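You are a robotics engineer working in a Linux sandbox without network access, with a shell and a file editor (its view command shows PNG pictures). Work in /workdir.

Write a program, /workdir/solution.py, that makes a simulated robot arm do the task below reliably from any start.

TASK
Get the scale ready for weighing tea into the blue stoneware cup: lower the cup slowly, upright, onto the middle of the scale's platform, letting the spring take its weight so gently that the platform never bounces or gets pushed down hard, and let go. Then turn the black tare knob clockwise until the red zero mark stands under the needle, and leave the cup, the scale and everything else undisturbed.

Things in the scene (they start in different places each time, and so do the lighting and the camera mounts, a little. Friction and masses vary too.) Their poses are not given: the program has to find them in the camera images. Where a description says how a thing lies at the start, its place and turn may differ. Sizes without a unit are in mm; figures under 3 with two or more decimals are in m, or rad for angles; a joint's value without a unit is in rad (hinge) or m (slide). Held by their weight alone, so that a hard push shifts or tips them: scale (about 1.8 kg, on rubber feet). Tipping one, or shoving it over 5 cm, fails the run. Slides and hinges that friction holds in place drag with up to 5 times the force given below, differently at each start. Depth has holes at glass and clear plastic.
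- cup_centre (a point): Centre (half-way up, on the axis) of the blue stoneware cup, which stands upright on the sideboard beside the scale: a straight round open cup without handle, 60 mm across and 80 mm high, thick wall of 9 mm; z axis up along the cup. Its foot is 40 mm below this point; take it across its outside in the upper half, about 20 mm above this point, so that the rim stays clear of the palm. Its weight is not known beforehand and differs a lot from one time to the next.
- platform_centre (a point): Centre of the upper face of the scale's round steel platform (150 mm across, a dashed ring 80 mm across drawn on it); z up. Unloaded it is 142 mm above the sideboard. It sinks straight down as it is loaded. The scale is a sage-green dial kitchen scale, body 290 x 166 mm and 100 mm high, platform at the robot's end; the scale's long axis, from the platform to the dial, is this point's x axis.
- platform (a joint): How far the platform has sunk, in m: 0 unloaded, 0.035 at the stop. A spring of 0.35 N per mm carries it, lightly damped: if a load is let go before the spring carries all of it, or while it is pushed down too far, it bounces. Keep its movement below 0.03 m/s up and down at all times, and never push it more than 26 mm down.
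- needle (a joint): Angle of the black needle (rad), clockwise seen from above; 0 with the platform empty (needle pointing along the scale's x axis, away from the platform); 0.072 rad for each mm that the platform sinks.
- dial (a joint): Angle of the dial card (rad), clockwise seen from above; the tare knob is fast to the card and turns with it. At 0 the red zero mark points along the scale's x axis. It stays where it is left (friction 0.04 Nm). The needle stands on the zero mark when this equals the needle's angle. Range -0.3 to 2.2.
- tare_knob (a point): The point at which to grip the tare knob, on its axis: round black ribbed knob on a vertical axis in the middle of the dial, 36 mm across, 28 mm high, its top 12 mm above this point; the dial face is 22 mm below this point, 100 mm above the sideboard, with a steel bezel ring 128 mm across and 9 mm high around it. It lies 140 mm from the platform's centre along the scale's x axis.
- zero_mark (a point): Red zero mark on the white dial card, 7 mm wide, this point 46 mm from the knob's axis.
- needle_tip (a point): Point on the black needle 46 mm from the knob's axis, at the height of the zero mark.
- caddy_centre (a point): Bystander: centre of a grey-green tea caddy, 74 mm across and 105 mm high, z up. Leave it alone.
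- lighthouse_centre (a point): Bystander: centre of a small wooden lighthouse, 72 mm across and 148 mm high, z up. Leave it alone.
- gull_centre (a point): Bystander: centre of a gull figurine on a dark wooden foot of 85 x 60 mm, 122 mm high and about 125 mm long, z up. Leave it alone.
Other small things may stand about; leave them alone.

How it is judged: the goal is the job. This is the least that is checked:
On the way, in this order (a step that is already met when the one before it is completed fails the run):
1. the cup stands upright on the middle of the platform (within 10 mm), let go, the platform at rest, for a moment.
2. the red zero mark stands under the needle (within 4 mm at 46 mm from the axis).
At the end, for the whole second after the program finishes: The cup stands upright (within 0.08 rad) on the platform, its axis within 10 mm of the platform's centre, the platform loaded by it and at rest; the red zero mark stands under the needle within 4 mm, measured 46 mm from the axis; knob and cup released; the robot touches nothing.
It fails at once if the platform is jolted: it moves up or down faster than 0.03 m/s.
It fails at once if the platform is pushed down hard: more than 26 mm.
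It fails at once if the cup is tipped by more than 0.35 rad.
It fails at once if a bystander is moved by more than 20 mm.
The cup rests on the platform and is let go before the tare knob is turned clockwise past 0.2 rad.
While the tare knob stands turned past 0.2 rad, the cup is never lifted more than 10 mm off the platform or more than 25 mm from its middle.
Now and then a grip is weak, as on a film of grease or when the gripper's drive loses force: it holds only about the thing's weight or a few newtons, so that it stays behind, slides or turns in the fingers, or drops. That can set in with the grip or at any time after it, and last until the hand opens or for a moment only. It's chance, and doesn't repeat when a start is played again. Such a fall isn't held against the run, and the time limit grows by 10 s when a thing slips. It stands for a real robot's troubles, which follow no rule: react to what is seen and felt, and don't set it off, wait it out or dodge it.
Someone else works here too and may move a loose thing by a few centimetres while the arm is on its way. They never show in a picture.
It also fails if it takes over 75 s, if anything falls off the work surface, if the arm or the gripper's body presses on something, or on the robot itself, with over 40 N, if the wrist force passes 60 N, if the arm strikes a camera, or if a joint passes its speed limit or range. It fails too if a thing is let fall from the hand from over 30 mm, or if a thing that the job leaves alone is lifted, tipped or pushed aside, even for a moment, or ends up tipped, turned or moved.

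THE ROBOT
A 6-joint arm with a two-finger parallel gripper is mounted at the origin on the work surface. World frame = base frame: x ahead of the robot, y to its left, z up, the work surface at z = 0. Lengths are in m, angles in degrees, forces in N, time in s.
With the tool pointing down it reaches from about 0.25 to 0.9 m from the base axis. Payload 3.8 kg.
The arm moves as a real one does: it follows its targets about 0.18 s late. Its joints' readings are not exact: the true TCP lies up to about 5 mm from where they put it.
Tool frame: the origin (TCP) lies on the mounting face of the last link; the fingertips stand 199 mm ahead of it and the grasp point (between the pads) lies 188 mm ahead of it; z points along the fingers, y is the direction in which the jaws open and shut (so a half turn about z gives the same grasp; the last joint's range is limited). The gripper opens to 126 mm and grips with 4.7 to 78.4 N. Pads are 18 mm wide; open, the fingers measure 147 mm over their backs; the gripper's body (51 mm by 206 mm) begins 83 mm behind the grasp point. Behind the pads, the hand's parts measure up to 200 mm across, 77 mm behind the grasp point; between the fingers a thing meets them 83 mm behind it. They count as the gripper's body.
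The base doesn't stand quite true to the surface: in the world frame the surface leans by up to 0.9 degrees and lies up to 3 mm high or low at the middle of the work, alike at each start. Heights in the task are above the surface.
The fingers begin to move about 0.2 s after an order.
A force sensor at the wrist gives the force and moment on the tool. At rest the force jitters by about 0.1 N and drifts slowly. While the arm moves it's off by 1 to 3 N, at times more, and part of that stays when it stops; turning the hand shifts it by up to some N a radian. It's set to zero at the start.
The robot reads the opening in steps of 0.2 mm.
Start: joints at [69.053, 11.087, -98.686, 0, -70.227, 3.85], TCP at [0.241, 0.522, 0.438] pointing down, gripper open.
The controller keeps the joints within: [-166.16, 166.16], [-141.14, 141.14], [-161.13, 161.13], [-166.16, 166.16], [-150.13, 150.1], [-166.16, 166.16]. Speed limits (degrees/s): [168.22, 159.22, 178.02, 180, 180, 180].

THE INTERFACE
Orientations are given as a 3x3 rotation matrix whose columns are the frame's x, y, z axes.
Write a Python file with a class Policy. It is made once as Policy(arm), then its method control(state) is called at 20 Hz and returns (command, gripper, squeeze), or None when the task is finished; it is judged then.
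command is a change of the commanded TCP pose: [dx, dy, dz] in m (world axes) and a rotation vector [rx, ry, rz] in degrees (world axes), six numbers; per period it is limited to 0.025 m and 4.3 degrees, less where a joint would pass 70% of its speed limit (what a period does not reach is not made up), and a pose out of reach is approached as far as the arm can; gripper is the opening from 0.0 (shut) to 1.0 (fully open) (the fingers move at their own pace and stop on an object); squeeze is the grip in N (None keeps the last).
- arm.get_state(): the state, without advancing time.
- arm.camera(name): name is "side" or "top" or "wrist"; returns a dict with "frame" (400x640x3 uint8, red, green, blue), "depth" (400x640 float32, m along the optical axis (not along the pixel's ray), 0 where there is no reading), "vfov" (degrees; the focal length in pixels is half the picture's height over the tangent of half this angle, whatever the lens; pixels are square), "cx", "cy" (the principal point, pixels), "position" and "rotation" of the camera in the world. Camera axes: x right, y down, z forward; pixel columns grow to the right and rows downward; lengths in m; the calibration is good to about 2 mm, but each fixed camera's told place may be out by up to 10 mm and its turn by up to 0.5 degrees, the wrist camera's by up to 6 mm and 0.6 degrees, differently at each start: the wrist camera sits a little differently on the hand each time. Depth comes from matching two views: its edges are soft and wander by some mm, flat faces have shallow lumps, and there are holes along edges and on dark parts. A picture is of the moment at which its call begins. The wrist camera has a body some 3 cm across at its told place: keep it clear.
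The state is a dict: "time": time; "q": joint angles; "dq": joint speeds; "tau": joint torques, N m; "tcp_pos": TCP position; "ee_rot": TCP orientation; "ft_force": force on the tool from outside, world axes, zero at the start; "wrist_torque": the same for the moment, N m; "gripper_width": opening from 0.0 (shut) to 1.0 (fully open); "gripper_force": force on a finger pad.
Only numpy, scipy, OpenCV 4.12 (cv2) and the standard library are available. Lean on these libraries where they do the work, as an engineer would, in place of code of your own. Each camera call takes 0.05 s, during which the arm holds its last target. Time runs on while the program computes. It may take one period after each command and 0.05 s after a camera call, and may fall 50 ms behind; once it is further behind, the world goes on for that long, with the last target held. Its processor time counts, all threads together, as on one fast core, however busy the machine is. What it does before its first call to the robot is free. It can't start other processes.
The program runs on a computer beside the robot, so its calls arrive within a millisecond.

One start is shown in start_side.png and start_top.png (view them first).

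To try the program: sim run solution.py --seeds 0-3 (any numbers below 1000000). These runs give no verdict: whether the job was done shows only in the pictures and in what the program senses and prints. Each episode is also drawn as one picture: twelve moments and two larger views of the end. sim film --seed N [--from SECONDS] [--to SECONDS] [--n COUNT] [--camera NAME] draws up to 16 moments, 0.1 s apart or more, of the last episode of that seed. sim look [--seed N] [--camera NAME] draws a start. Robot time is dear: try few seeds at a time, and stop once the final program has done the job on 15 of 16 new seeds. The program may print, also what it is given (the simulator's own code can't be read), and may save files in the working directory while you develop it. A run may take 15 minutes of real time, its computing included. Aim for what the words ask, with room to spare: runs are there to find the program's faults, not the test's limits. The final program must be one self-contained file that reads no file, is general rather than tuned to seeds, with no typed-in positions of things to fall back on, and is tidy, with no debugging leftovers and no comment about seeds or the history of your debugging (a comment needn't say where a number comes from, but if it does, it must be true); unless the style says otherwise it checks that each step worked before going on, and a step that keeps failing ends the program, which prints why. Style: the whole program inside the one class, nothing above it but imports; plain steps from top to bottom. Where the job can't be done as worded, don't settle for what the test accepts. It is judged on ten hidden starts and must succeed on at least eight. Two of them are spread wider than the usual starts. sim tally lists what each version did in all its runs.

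View /workdir/start_side.png

View /workdir/start_top.png

```bash
cd /workdir; ls -la; sim --help; nproc; python3 -c "import cv2,scipy;print(cv2.__version__,scipy.__version__)"
```

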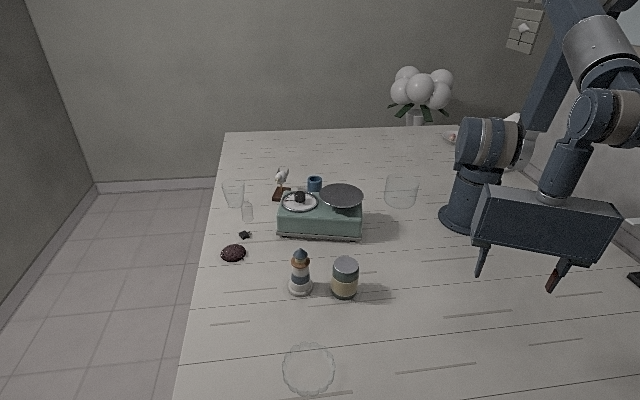

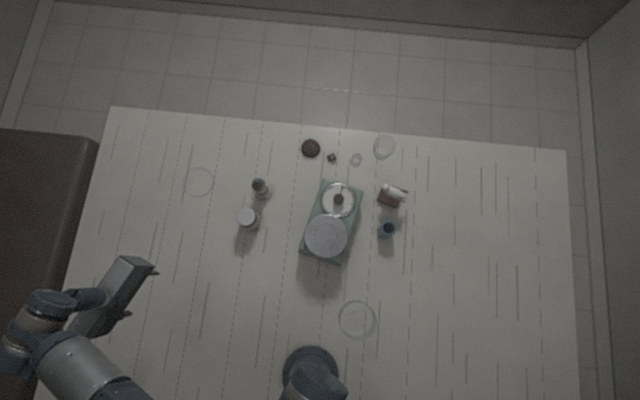

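```text
total 668
drwxr-xr-x  3 agent agent   4096 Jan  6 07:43 .
drwxr-xr-x 23 root  root    4096 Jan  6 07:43 ..
drwxr-xr-x  2 agent agent   4096 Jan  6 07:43 pics
-rw-r--r--  1 agent agent 357241 Jan  1  1970 start_side.png
-rw-r--r--  1 agent agent 310031 Jan  1  1970 start_top.png
usage: sim [-h] {run,look,film,tally} ...

positional arguments:
  {run,look,film,tally}

options:
  -h, --help            show this help message and exit
4
4.12.0 1.16.1
```

```bash
cd /workdir; sim run --help; sim look --help; sim film --help; ls pics
mkdir -p dev; cat > dev/probe.py <<'E'
import numpy as np, pickle, time
class Policy:
    def __init__(s, arm):
        s.arm=arm
        d={n:arm.camera(n) for n in ("top","side","wrist")}
        st=arm.get_state(); d['st']=st
        pickle.dump(d,open('/workdir/dev/start_%d.pkl'%(time.time()*1000%1e9),'wb'))
        print(st)
        for n in ("top","side","wrist"):
            print(n,{k:v for k,v in d[n].items() if k not in('frame','depth')})
    def control(s,st): return None
E
sim run dev/probe.py --seeds 0-5; ls dev
```

```text
usage: sim run [-h] [--seeds SEEDS] [--film] program

positional arguments:
  program

options:
  -h, --help     show this help message and exit
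  --seeds SEEDS
  --film
usage: sim look [-h] [--seed SEED] [--camera CAMERA]

options:
  -h, --help       show this help message and exit
  --seed SEED
  --camera CAMERA
usage: sim film [-h] [--seed SEED] [--from START] [--to STOP] [--n N]
                [--camera CAMERA]

options:
  -h, --help       show this help message and exit
  --seed SEED
  --from START
  --to STOP
  --n N
  --camera CAMERA
seed 0: ran (1.45 s)
  peaks (forces smoothed over 0.04 s; joint_speed as a share of its limit): {'wrist_N': 0.06, 'joint_speed': 0.0}
  printed:
    {'time': 0.15, 'q': array([ 6.90528797e+01,  1.11273794e+01, -9.86785522e+01,  4.61504742e-03,
           -7.02278341e+01,  3.85071242e+00]), 'dq': array([-0.00042687, -0.01493542,  0.01387429,  0.03576283,  0.0408073 ,
           -0.03081624]), 'tau': array([-1.51785154e-01, -3.39978672e+01,  3.36435046e+01, -8.94883315e-01,
            3.75041992e-02, -2.95835010e-03]), 'tcp_pos': array([0.24120796, 0.52211121, 0.43736739]), 'ee_rot': array([[ 4.19442416e-01,  9.07781901e-01, -2.81475517e-04],
           [ 9.07781751e-01, -4.19442509e-01, -5.23274664e-04],
           [-5.93082066e-04, -3.60347481e-05, -9.99999823e-01]]), 'ft_force': array([ 0.04163298,  0.02215372, -0.04199586]), 'wrist_torque': array([ 0.01347582, -0.00806216, -0.00543762]), 'gripper_force': 0.0, 'gripper_width': 0.9993975903614458}
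    top {'vfov': 62.516706284534614, 'cx': 319.85686901576304, 'cy': 204.9200282393663, 'position': array([0.35271383, 0.01575532, 1.24324601]), 'rotation': array([[-0.02790397, -0.97784517,  0.20746128],
           [-0.99960978,  0.02702898, -0.00705156],
           [ 0.00128787, -0.20757709, -0.97821781]])}
    side {'vfov': 59.82916993255152, 'cx': 317.4425875891994, 'cy': 201.52071800090835, 'position': array([0.72575794, 0.97305765, 0.72141716]), 'rotation': array([[-0.99190294,  0.04421489, -0.11905294],
           [ 0.12445272,  0.52516308, -0.84185228],
           [ 0.02529981, -0.84985221, -0.52641347]])}
    wrist {'vfov': 64.65647429791854, 'cx': 321.8398492373601, 'cy': 202.98398717148606, 'position': array([0.28971453, 0.58185427, 0.41749976]), 'rotation': array([[ 9.07708573e-01, -4.06281666e-01, -1.04882575e-01],
           [-4.19600839e-01, -8.78577394e-01, -2.28115978e-01],
           [ 5.31880149e-04,  2.51071645e-01, -9.67968360e-01]])}
seed 1: ran (1.45 s)
  peaks (forces smoothed over 0.04 s; joint_speed as a share of its limit): {'wrist_N': 0.06, 'joint_speed': 0.0}
  printed:
    {'time': 0.15, 'q': array([ 6.90529977e+01,  1.11274279e+01, -9.86788512e+01,  4.67256599e-03,
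           -7.02282041e+01,  3.85024059e+00]), 'dq': array([-0.02754367, -0.02010614,  0.03737888,  0.00043976,  0.00632404,
           -0.00236187]), 'tau': array([-1.64201550e-01, -3.40042987e+01,  3.36505406e+01, -8.94526400e-01,
            4.00066169e-02,  5.56917774e-03]), 'tcp_pos': array([0.24120584, 0.52210937, 0.43736433]), 'ee_rot': array([[ 4.19433377e-01,  9.07786076e-01, -2.86834025e-04],
           [ 9.07785919e-01, -4.19433473e-01, -5.34633139e-04],
           [-6.05640311e-04, -3.61409061e-05, -9.99999816e-01]]), 'ft_force': array([0.01345318, 0.03238215, 0.01398993]), 'wrist_torque': array([-0.00386198,  0.00448998, -0.00536302]), 'gripper_force': 0.0, 'gripper_width': 0.9993975903614458}
    top {'vfov': 62.516706284534614, 'cx': 319.85686901576304, 'cy': 204.9200282393663, 'position': array([0.33035286, 0.02790427, 1.26119973]), 'rotation': array([[-3.94612050e-02, -9.75699439e-01,  2.15530548e-01],
           [-9.99185696e-01,  4.03467376e-02, -2.91292298e-04],
           [-8.41174074e-03, -2.15366536e-01, -9.76497055e-01]])}
    side {'vfov': 59.82916993255152, 'cx': 317.4425875891994, 'cy': 201.52071800090835, 'position': array([0.72551273, 0.98702592, 0.73626597]), 'rotation': array([[-0.98819455,  0.09218452, -0.12236646],
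           [ 0.15264136,  0.52401861, -0.83791713],
           [-0.01312069, -0.84670332, -0.53190351]])}
    wrist {'vfov': 64.65647429791854, 'cx': 321.8398492373601, 'cy': 202.98398717148606, 'position': array([0.28971586, 0.58185347, 0.41749477]), 'rotation': array([[ 9.07708573e-01, -4.06281666e-01, -1.04882575e-01],
           [-4.19600839e-01, -8.78577394e-01, -2.28115978e-01],
           [ 5.31880149e-04,  2.51071645e-01, -9.67968360e-01]])}
seed 2: ran (1.45 s)
  peaks (forces smoothed over 0.04 s; joint_speed as a share of its limit): {'wrist_N': 0.06, 'joint_speed': 0.0}
  printed:
    {'time': 0.15, 'q': array([ 6.90531433e+01,  1.11277569e+01, -9.86787709e+01,  4.43620550e-03,
           -7.02278389e+01,  3.85044039e+00]), 'dq': array([-0.03215901, -0.00759792,  0.06395916,  0.02798065,  0.05546942,
           -0.02855988]), 'tau': array([-1.63277076e-01, -3.40089089e+01,  3.36461403e+01, -8.99200783e-01,
            3.67590807e-02, -6.18506975e-03]), 'tcp_pos': array([0.24120584, 0.52211184, 0.43736192]), 'ee_rot': array([[ 4.19432969e-01,  9.07786266e-01, -2.82480448e-04],
           [ 9.07786109e-01, -4.19433063e-01, -5.34123801e-04],
           [-6.03351890e-04, -3.24026951e-05, -9.99999817e-01]]), 'ft_force': array([-0.0917524 , -0.09609461, -0.08509279]), 'wrist_torque': array([ 0.00486692,  0.00310069, -0.01158843]), 'gripper_force': 0.0, 'gripper_width': 0.9993975903614458}
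    top {'vfov': 62.516706284534614, 'cx': 319.85686901576304, 'cy': 204.9200282393663, 'position': array([0.34533877, 0.04298267, 1.27084533]), 'rotation': array([[-0.10234966, -0.97175656,  0.2126352 ],
           [-0.99473295,  0.09878772, -0.02733774],
           [ 0.00555989, -0.21431325, -0.97674916]])}
    side {'vfov': 59.82916993255152, 'cx': 317.4425875891994, 'cy': 201.52071800090835, 'position': array([0.72300828, 0.99350465, 0.75871939]), 'rotation': array([[-0.99369461,  0.05570578, -0.09730312],
           [ 0.11195525,  0.54009374, -0.83412515],
           [ 0.00608722, -0.83975926, -0.54292479]])}
    wrist {'vfov': 64.65647429791854, 'cx': 321.8398492373601, 'cy': 202.98398717148606, 'position': array([0.28971904, 0.5818596 , 0.41748833]), 'rotation': array([[ 9.07708573e-01, -4.06281666e-01, -1.04882575e-01],
           [-4.19600839e-01, -8.78577394e-01, -2.28115978e-01],
           [ 5.31880149e-04,  2.51071645e-01, -9.67968360e-01]])}
seed 3: ran (1.45 s)
  peaks (forces smoothed over 0.04 s; joint_speed as a share of its limit): {'wrist_N': 0.06, 'joint_speed': 0.0}
  printed:
    {'time': 0.15, 'q': array([ 6.90530522e+01,  1.11277489e+01, -9.86787013e+01,  4.48365584e-03,
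           -7.02276391e+01,  3.84999731e+00]), 'dq': array([-0.03045241,  0.01678491,  0.05665125,  0.03108641,  0.06701582,
           -0.04200505]), 'tau': array([-1.63388049e-01, -3.40059592e+01,  3.36473014e+01, -9.01629803e-01,
            3.94516018e-02,  2.01438972e-03]), 'tcp_pos': array([0.24120688, 0.52211232, 0.43736255]), 'ee_rot': array([[ 4.19427648e-01,  9.07788725e-01, -2.81478423e-04],
           [ 9.07788571e-01, -4.19427742e-01, -5.29323830e-04],
           [-5.98574064e-04, -3.35098454e-05, -9.99999820e-01]]), 'ft_force': array([-0.13118021, -0.06507548, -0.0987431 ]), 'wrist_torque': array([-0.00511927, -0.01653074,  0.00571151]), 'gripper_force': 0.0, 'gripper_width': 0.9993975903614458}
    top {'vfov': 62.516706284534614, 'cx': 319.85686901576304, 'cy': 204.9200282393663, 'position': array([0.35790338, 0.02643368, 1.27090859]), 'rotation': array([[ 2.31650097e-02, -9.83182960e-01,  1.81148142e-01],
           [-9.99731642e-01, -2.27517403e-02,  4.35924901e-03],
           [-1.64503878e-04, -1.81200511e-01, -9.83446159e-01]])}
    side {'vfov': 59.82916993255152, 'cx': 317.4425875891994, 'cy': 201.52071800090835, 'position': array([0.70522836, 1.00075605, 0.72400237]), 'rotation': array([[-0.99204936,  0.05404998, -0.11365148],
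           [ 0.12543761,  0.49766463, -0.85825132],
           [ 0.01017185, -0.86568384, -0.50048778]])}
    wrist {'vfov': 64.65647429791854, 'cx': 321.8398492373601, 'cy': 202.98398717148606, 'position': array([0.28971577, 0.58185587, 0.41749678]), 'rotation': array([[ 9.07708573e-01, -4.06281666e-01, -1.04882575e-01],
           [-4.19600839e-01, -8.78577394e-01, -2.28115978e-01],
           [ 5.31880149e-04,  2.51071645e-01, -9.67968360e-01]])}
seed 4: ran (1.45 s)
  peaks (forces smoothed over 0.04 s; joint_speed as a share of its limit): {'wrist_N': 0.06, 'joint_speed': 0.0}
  printed:
    {'time': 0.15, 'q': array([ 6.90533303e+01,  1.11274003e+01, -9.86787546e+01,  4.53544484e-03,
           -7.02277146e+01,  3.85027221e+00]), 'dq': array([ 0.02509523,  0.00373671,  0.08591563,  0.01205551,  0.04842705,
           -0.01149195]), 'tau': array([-1.56990057e-01, -3.40028677e+01,  3.36512710e+01, -8.93192269e-01,
            3.95630381e-02,  2.22791093e-03]), 'tcp_pos': array([0.24120376, 0.52211233, 0.43736554]), 'ee_rot': array([[ 4.19427875e-01,  9.07788620e-01, -2.80898282e-04],
           [ 9.07788469e-01, -4.19427968e-01, -5.25436972e-04],
           [-5.94802299e-04, -3.46133081e-05, -9.99999823e-01]]), 'ft_force': array([ 0.24425562, -0.06264672,  0.09423255]), 'wrist_torque': array([ 0.00592114, -0.00612811,  0.00726965]), 'gripper_force': 0.0, 'gripper_width': 0.9993975903614458}
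    top {'vfov': 62.516706284534614, 'cx': 319.85686901576304, 'cy': 204.9200282393663, 'position': array([0.33223775, 0.01422678, 1.2628814 ]), 'rotation': array([[ 0.08289179, -0.97289072,  0.2158995 ],
           [-0.99653774, -0.08232154,  0.01164862],
           [ 0.00644034, -0.21611758, -0.9763461 ]])}
    side {'vfov': 59.82916993255152, 'cx': 317.4425875891994, 'cy': 201.52071800090835, 'position': array([0.74103653, 0.95855999, 0.75094644]), 'rotation': array([[-0.98528509,  0.08106971, -0.15046924],
           [ 0.17043085,  0.5324873 , -0.82910229],
           [ 0.01290787, -0.84254672, -0.53846858]])}
    wrist {'vfov': 64.65647429791854, 'cx': 321.8398492373601, 'cy': 202.98398717148606, 'position': array([0.2897154 , 0.58185108, 0.41749457]), 'rotation': array([[ 9.07708573e-01, -4.06281666e-01, -1.04882575e-01],
           [-4.19600839e-01, -8.78577394e-01, -2.28115978e-01],
           [ 5.31880149e-04,  2.51071645e-01, -9.67968360e-01]])}
seed 5: ran (1.45 s)
  peaks (forces smoothed over 0.04 s; joint_speed as a share of its limit): {'wrist_N': 0.06, 'joint_speed': 0.0}
  printed:
    {'time': 0.15, 'q': array([ 6.90531655e+01,  1.11272889e+01, -9.86788548e+01,  4.37609295e-03,
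           -7.02275957e+01,  3.84986412e+00]), 'dq': array([ 0.00205998, -0.01025264,  0.04169195,  0.06158506,  0.07124009,
           -0.03215197]), 'tau': array([-1.59828740e-01, -3.40059937e+01,  3.36481634e+01, -8.98885471e-01,
            3.59224462e-02,  7.39118018e-04]), 'tcp_pos': array([0.24120547, 0.52211107, 0.43736595]), 'ee_rot': array([[ 4.19423168e-01,  9.07790796e-01, -2.77642891e-04],
           [ 9.07790645e-01, -4.19423258e-01, -5.24249146e-04],
           [-5.92358435e-04, -3.21593820e-05, -9.99999824e-01]]), 'ft_force': array([-0.05470003, -0.18968253,  0.04119417]), 'wrist_torque': array([-0.01439804, -0.00968903, -0.00076809]), 'gripper_force': 0.0, 'gripper_width': 0.9993975903614458}
    top {'vfov': 62.516706284534614, 'cx': 319.85686901576304, 'cy': 204.9200282393663, 'position': array([0.34233391, 0.03840641, 1.25158769]), 'rotation': array([[-0.10775817, -0.97291496,  0.20451075],
           [-0.99417631,  0.10518823, -0.02342871],
           [ 0.00128201, -0.20584438, -0.9785839 ]])}
    side {'vfov': 59.82916993255152, 'cx': 317.4425875891994, 'cy': 201.52071800090835, 'position': array([0.70637692, 0.98335145, 0.74404277]), 'rotation': array([[-0.99003866,  0.0886914 , -0.10934939],
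           [ 0.13955384,  0.51522382, -0.84561761],
           [-0.0186596 , -0.85245425, -0.52246872]])}
    wrist {'vfov': 64.65647429791854, 'cx': 321.8398492373601, 'cy': 202.98398717148606, 'position': array([0.28971823, 0.58186031, 0.41749162]), 'rotation': array([[ 9.07708573e-01, -4.06281666e-01, -1.04882575e-01],
           [-4.19600839e-01, -8.78577394e-01, -2.28115978e-01],
           [ 5.31880149e-04,  2.51071645e-01, -9.67968360e-01]])}
6 run
probe.py
start_221511129.pkl
start_221511157.pkl
start_221511161.pkl
start_221511226.pkl
start_221513959.pkl
start_221514019.pkl
```

```bash
cd /workdir; cat > dev/v.py <<'E'
import pickle,glob,cv2,numpy as np
def cloud(c):
    f=200/np.tan(np.radians(c['vfov'])/2)
    v,u=np.mgrid[:400,:640]
    d=c['depth']
    return np.stack([(u-c['cx'])/f*d,(v-c['cy'])/f*d,d],-1)@c['rotation'].T+c['position']
if __name__=='__main__':
  rows=[]
  for p in sorted(glob.glob('dev/start_*.pkl')):
    d=pickle.load(open(p,'rb')); r=[]
    for n,sl in(('top',np.s_[110:330,190:470]),('side',np.s_[120:340,180:460])):
        c=d[n];P=cloud(c)
        z=cv2.applyColorMap(np.clip((P[...,2]+.02)/.2*255,0,255).astype('u1'),cv2.COLORMAP_TURBO); z[c['depth']==0]=0
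        r+=[c['frame'][...,::-1][sl],z[sl]]
    rows.append(np.hstack(r))
  cv2.imwrite('dev/a.png',cv2.resize(np.vstack(rows[:3]),None,fx=1.6,fy=1.6))
  cv2.imwrite('dev/b.png',cv2.resize(np.vstack(rows[3:]),None,fx=1.6,fy=1.6))
E
python3 dev/v.py
```

View /workdir/dev/a.png

View /workdir/dev/b.png

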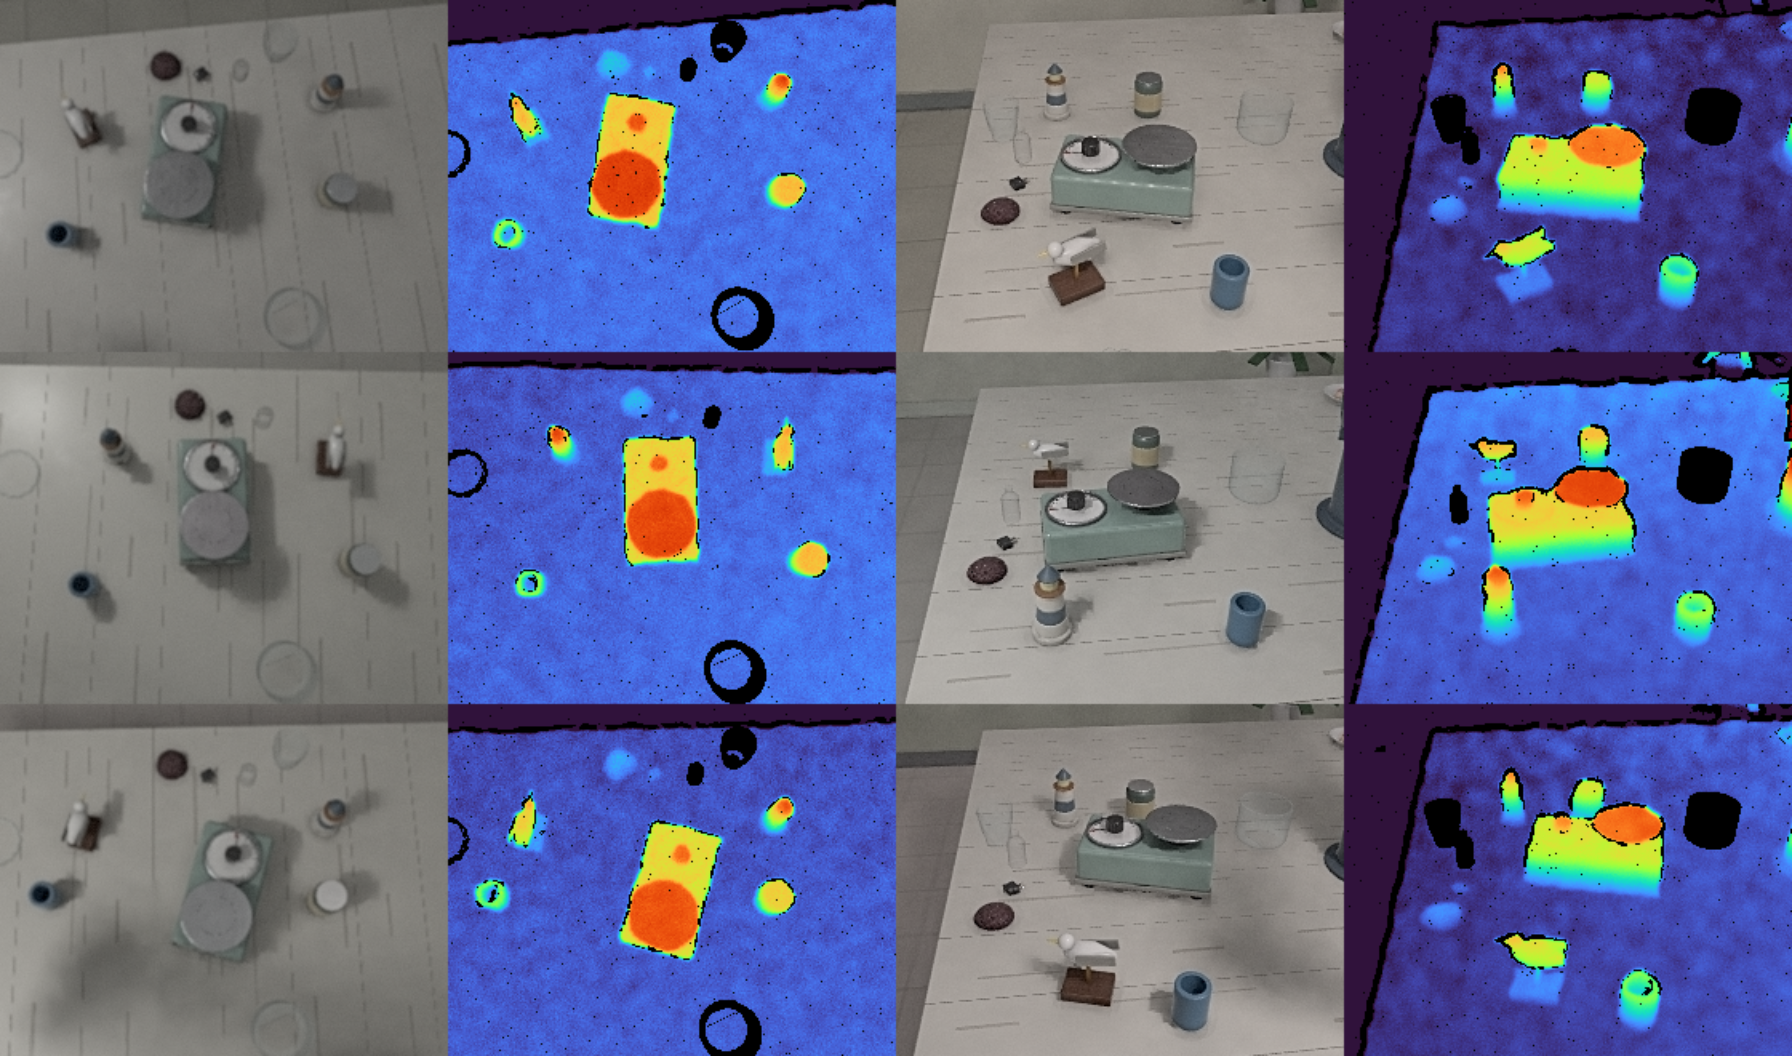

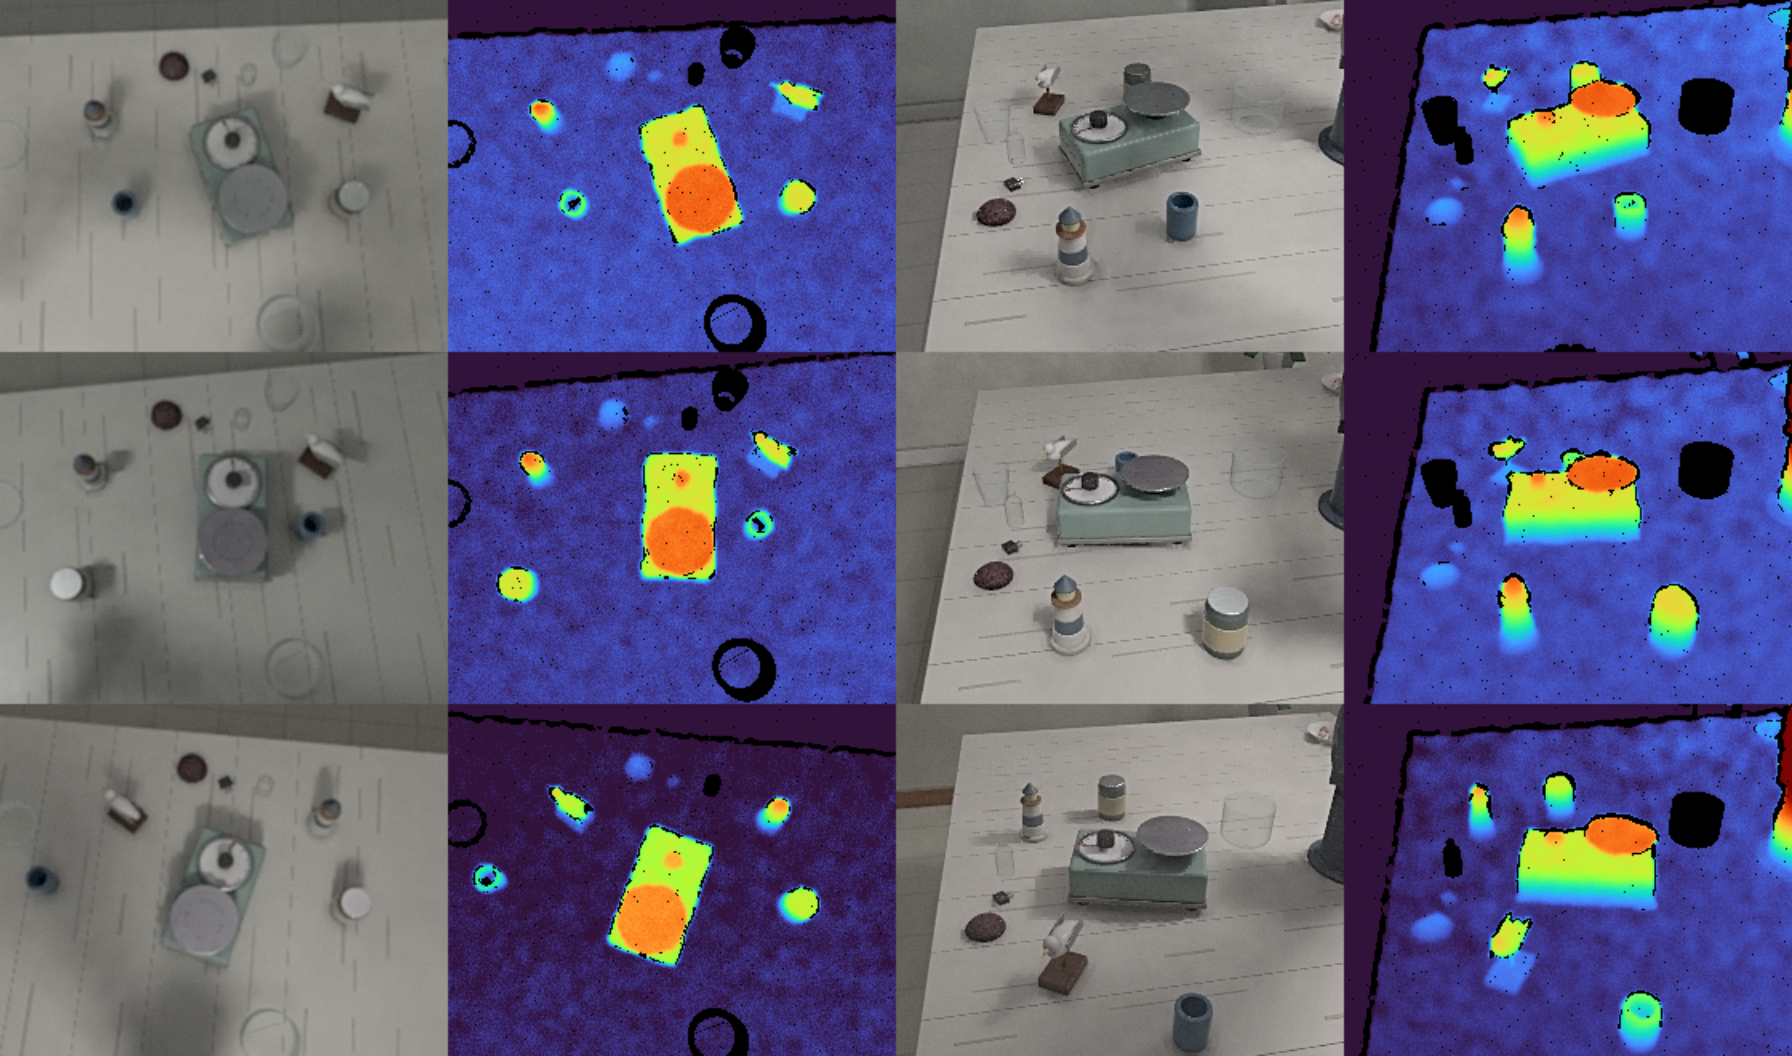

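```bash
cd /workdir; cat > dev/c.py <<'E'
import pickle,glob,cv2,numpy as np
from v import cloud
from scipy import ndimage as ndi
for p in sorted(glob.glob('dev/start_*.pkl')):
    c=pickle.load(open(p,'rb'))['top'];P=cloud(c);ok=c['depth']>0
    m=ok&(abs(P[...,2])<.03)&(abs(P[...,0]-.5)<.3)&(abs(P[...,1])<.45)
    Q=P[m];A=np.c_[Q[:,:2],np.ones(len(Q))];k=np.ones(len(Q),bool)
    for i in range(4):
        w=np.linalg.lstsq(A[k],Q[k,2],rcond=None)[0];r=Q[:,2]-A@w;k=abs(r)<2.5*r[k].std()
    h=P[...,2]-P[...,:2]@w[:2]-w[2];print(np.degrees(w[:2]).round(2),(w@[.5,0,1]).round(4),r[k].std().round(4))
    lab,n=ndi.label(ok&(h>.05)&(h<.2))
    f=c['frame'].astype(float)
    for i in range(1,n+1):
        m=lab==i
        if m.sum()>30: print('  ',m.sum(),P[m].mean(0).round(3),np.percentile(h[m],95).round(3),np.median(f[m],0))
E
python3 dev/c.py
cat > dev/p2.py <<'E'
import numpy as np, pickle, time, cv2
from scipy import ndimage as ndi
from scipy.spatial.transform import Rotation as Rot
def cloud(c):
    f=200/np.tan(np.radians(c['vfov'])/2)
    v,u=np.mgrid[:400,:640]
    d=c['depth']
    return np.stack([(u-c['cx'])/f*d,(v-c['cy'])/f*d,d],-1)@c['rotation'].T+c['position']
class Policy:
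    def __init__(s, arm):
        s.arm=arm; s.st=arm.get_state(); s.p=s.st['tcp_pos'].copy(); s.R=s.st['ee_rot'].copy(); s.g=1.; s.sq=20
        s.log=[]; s.pics=[]; s.tag=''; s.gen=s.run()
    def control(s,st):
        s.st=st; s.log.append((s.tag,st,s.p.copy()))
        r=next(s.gen,None)
        if r is None: pickle.dump((s.log,s.pics),open('/workdir/dev/p2.pkl','wb'))
        return r
    def step(s,p,R):
        c=np.r_[p-s.p,Rot.from_matrix(R@s.R.T).as_rotvec(degrees=True)]; s.p=p;s.R=R
        return c,s.g,s.sq
    def wait(s,t):
        for i in range(round(t*20)): yield s.step(s.p,s.R)
    def move(s,p,yaw=None,v=.25):
        p=np.array(p,float)+[0,0,.188]
        R=s.R if yaw is None else Rot.from_euler('z',yaw,degrees=True).as_matrix()@np.diag([1,-1,-1.])
        p0,R0=s.p,s.R; rv=Rot.from_matrix(R@R0.T).as_rotvec()
        n=int(max(np.linalg.norm(p-p0)/v,np.degrees(np.linalg.norm(rv))/50,.3)*20)+1
        for i in range(1,n+1):
            a=(1-np.cos(np.pi*i/n))/2
            yield s.step(p0+a*(p-p0),Rot.from_rotvec(a*rv).as_matrix()@R0)
    def pic(s,n):
        c=s.arm.camera('wrist'); c['st']=s.st; s.pics.append((n,c)); print(n,s.st['time'],s.st['q'].round(1))
    def run(s):
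        c=s.arm.camera('top');P=cloud(c);ok=c['depth']>0
        m=ok&(abs(P[...,2])<.03)&(abs(P[...,0]-.5)<.3)&(abs(P[...,1])<.45)
        h=P[...,2]-np.median(P[m,2])
        lab,n=ndi.label(ok&(h>.05)&(h<.2)&(P[...,0]>.25))
        cs=[lab==i for i in range(1,n+1) if (lab==i).sum()>60]
        sc=max(cs,key=np.sum); pl=P[sc&(h>.135)][:,:2]; pl=np.median(pl,0)
        f=c['frame'].astype(float)
        cup=max(cs,key=lambda m:np.median(f[m,2]/(f[m,0]+1))); cup=P[cup][:,:2].mean(0)
        ax=P[sc][:,:2].mean(0)-pl; ax/=np.linalg.norm(ax); print(pl,cup,ax)
        mid=pl+ax*.05
        yield from s.move([*mid,.24],90); yield from s.wait(.6); s.pic('s90')
        yield from s.move([*mid,.24],0); yield from s.wait(.6); s.pic('s0')
        yield from s.move([*mid,.24],-90); yield from s.wait(.6); s.pic('s-90')
        yield from s.move([*cup,.2],-90 if 0 else 0); yield from s.wait(.6); s.pic('c')
        yield from s.move([*cup,.11],0); yield from s.wait(.6); s.pic('c2')
        s.g=.4; yield from s.wait(1.5); s.pic('c3'); s.g=0;yield from s.wait(1.5); s.pic('c4')
        s.tag='air'; yield from s.wait(2)
        for v in (.002,.005,.01,.03,.1):
            yield from s.move([*cup,.11+min(v*2,.1)],None,v); yield from s.wait(1.5)
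            yield from s.move([*cup,.11],None,v); yield from s.wait(1.5)
        yield from s.wait(3)
E
sim run dev/p2.py --seeds 0
```

```text
[-0.07 -0.11] 0.0067 0.0028
   214 [ 0.723 -0.287  0.107] 0.138 [74. 68. 65.]
   3353 [0.584 0.067 0.124] 0.145 [94. 96. 95.]
   251 [0.709 0.304 0.098] 0.113 [126. 124. 123.]
   357 [ 0.485 -0.27   0.102] 0.108 [97. 98. 97.]
   157 [0.454 0.36  0.072] 0.076 [71. 78. 84.]
   255 [0.068 0.023 0.113] 0.183 [46. 49. 53.]
[-0.41 -0.5 ] 0.0043 0.0028
   270 [ 0.711 -0.259  0.099] 0.112 [122.5 122.  118.5]
   195 [0.714 0.256 0.104] 0.146 [69. 67. 62.]
   3385 [0.581 0.023 0.122] 0.145 [108. 107. 107.]
   384 [ 0.457 -0.31   0.103] 0.109 [112. 113. 111.]
   135 [0.39  0.314 0.067] 0.073 [68. 76. 82.]
   239 [0.065 0.005 0.116] 0.182 [54. 59. 62.]
[-0.38 -0.12] -0.0006 0.0027
   230 [ 0.687 -0.272  0.1  ] 0.142 [80.  77.  75.5]
   285 [0.679 0.304 0.094] 0.114 [136. 136. 132.]
   3473 [ 0.519 -0.022  0.118] 0.145 [113. 114. 113.]
   180 [0.525 0.381 0.064] 0.076 [76.5 86.  93.5]
   377 [ 0.498 -0.249  0.096] 0.108 [152. 150. 148.]
   233 [0.07  0.018 0.103] 0.17 [54. 56. 58.]
[-0.41  0.25] -0.0049 0.0028
   274 [ 0.712 -0.311  0.087] 0.115 [136. 135. 130.]
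   194 [0.69  0.283 0.097] 0.141 [81. 80. 77.]
   3402 [ 0.531 -0.044  0.112] 0.145 [101. 104. 103.]
   333 [ 0.474 -0.282  0.089] 0.107 [120. 123. 119.]
   121 [0.485 0.223 0.061] 0.075 [67. 75. 81.]
   202 [0.057 0.021 0.099] 0.177 [55. 58. 58.]
[-0.34 -0.21] -0.0086 0.0028
   263 [ 0.683 -0.271  0.087] 0.116 [121. 122. 119.]
   200 [0.702 0.277 0.097] 0.145 [73. 72. 69.]
   3364 [ 0.551 -0.036  0.11 ] 0.146 [88. 89. 91.]
   136 [ 0.52  -0.221  0.057] 0.074 [58.5 68.  75. ]
   370 [0.441 0.332 0.086] 0.108 [171. 176. 175.]
   251 [0.057 0.024 0.099] 0.18 [43. 47. 48.]
[-0.48 -0.21] -0.0171 0.0029
   237 [0.702 0.242 0.079] 0.116 [129. 127. 124.]
   228 [ 0.721 -0.24   0.084] 0.143 [89.5 85.5 82. ]
   3374 [0.502 0.011 0.103] 0.147 [119. 119. 120.]
   139 [0.516 0.416 0.048] 0.077 [54. 61. 66.]
   360 [ 0.511 -0.303  0.079] 0.108 [158. 155. 155.]
   133 [ 0.066 -0.004  0.086] 0.174 [31. 34. 37.]
   37 [0.035 0.068 0.096] 0.187 [36. 39. 40.]
seed 0: ran (54.6 s)
  peaks (forces smoothed over 0.04 s; joint_speed as a share of its limit): {'wrist_N': 2.27, 'joint_speed': 0.42}
  printed:
    [ 0.46171928 -0.0056064 ] [0.52471732 0.38088624] [ 0.96213299 -0.27258045]
    s90 3.1 [   2.2    3.7 -108.     0.   -68.3  -87.9]
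    s0 5.6 [ 2.20e+00  3.70e+00 -1.08e+02  1.00e-01 -6.81e+01  2.20e+00]
    s-90 8.1 [ 2.20e+00  3.70e+00 -1.08e+02 -1.00e-01 -6.81e+01  9.23e+01]
    c 10.6 [ 39.4  21.8 -90.8  -0.1 -67.2  39.4]
    c2 11.65 [ 39.4  27.  -94.7  -0.1 -58.2  39.4]
    c3 13.2 [ 39.4  27.  -94.8  -0.1 -58.1  39.4]
    c4 14.75 [ 39.4  27.  -94.8  -0.1 -58.1  39.4]
seed 0 drawn, picture: /workdir/pics/film_7_0.png
1 run
```

```bash
cd /workdir; cat > dev/v2.py <<'E'
import pickle,cv2,numpy as np
from v import cloud
log,pics=pickle.load(open('dev/p2.pkl','rb'))
r=[]
for n,c in pics:
    if n in('s0','c3'):continue
    P=cloud(c);z=cv2.applyColorMap(np.clip((P[...,2]+.02)/.25*255,0,255).astype('u1'),cv2.COLORMAP_TURBO); z[c['depth']==0]=0
    r.append(np.hstack([c['frame'][...,::-1],z]))
    st=c['st'];print(n,(st['ee_rot'].T@(c['position']-st['tcp_pos'])).round(4),st['gripper_width'])
cv2.imwrite('dev/a.png',np.vstack(r))
try:
    import matplotlib; matplotlib.use('Agg'); import matplotlib.pyplot as plt
    t=[l[1]['time'] for l in log];fig,a=plt.subplots(5,figsize=(18,14),sharex=True)
    a[0].plot(t,[l[1]['tcp_pos'][2] for l in log],t,[l[2][2] for l in log])
    a[1].plot(t,[l[1]['ft_force'] for l in log]);a[2].plot(t,[l[1]['tau'][1] for l in log]);a[3].plot(t,[l[1]['tau'][2] for l in log]);a[4].plot(t,[l[1]['gripper_width'] for l in log])
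    for x in a:x.grid()
    plt.tight_layout();plt.savefig('dev/b.png')
except Exception as e: print(e)
E
python3 dev/v2.py
```

View /workdir/dev/a.png

```text
s90 [0.0746 0.019  0.0197] 0.9993975903614458
s-90 [0.0746 0.019  0.0198] 0.9993975903614458
c [0.0746 0.019  0.0198] 0.9993975903614458
c2 [0.0746 0.019  0.0198] 0.9993975903614458
c4 [0.0746 0.019  0.0198] 0.0036144578313253017
No module named 'matplotlib'
```

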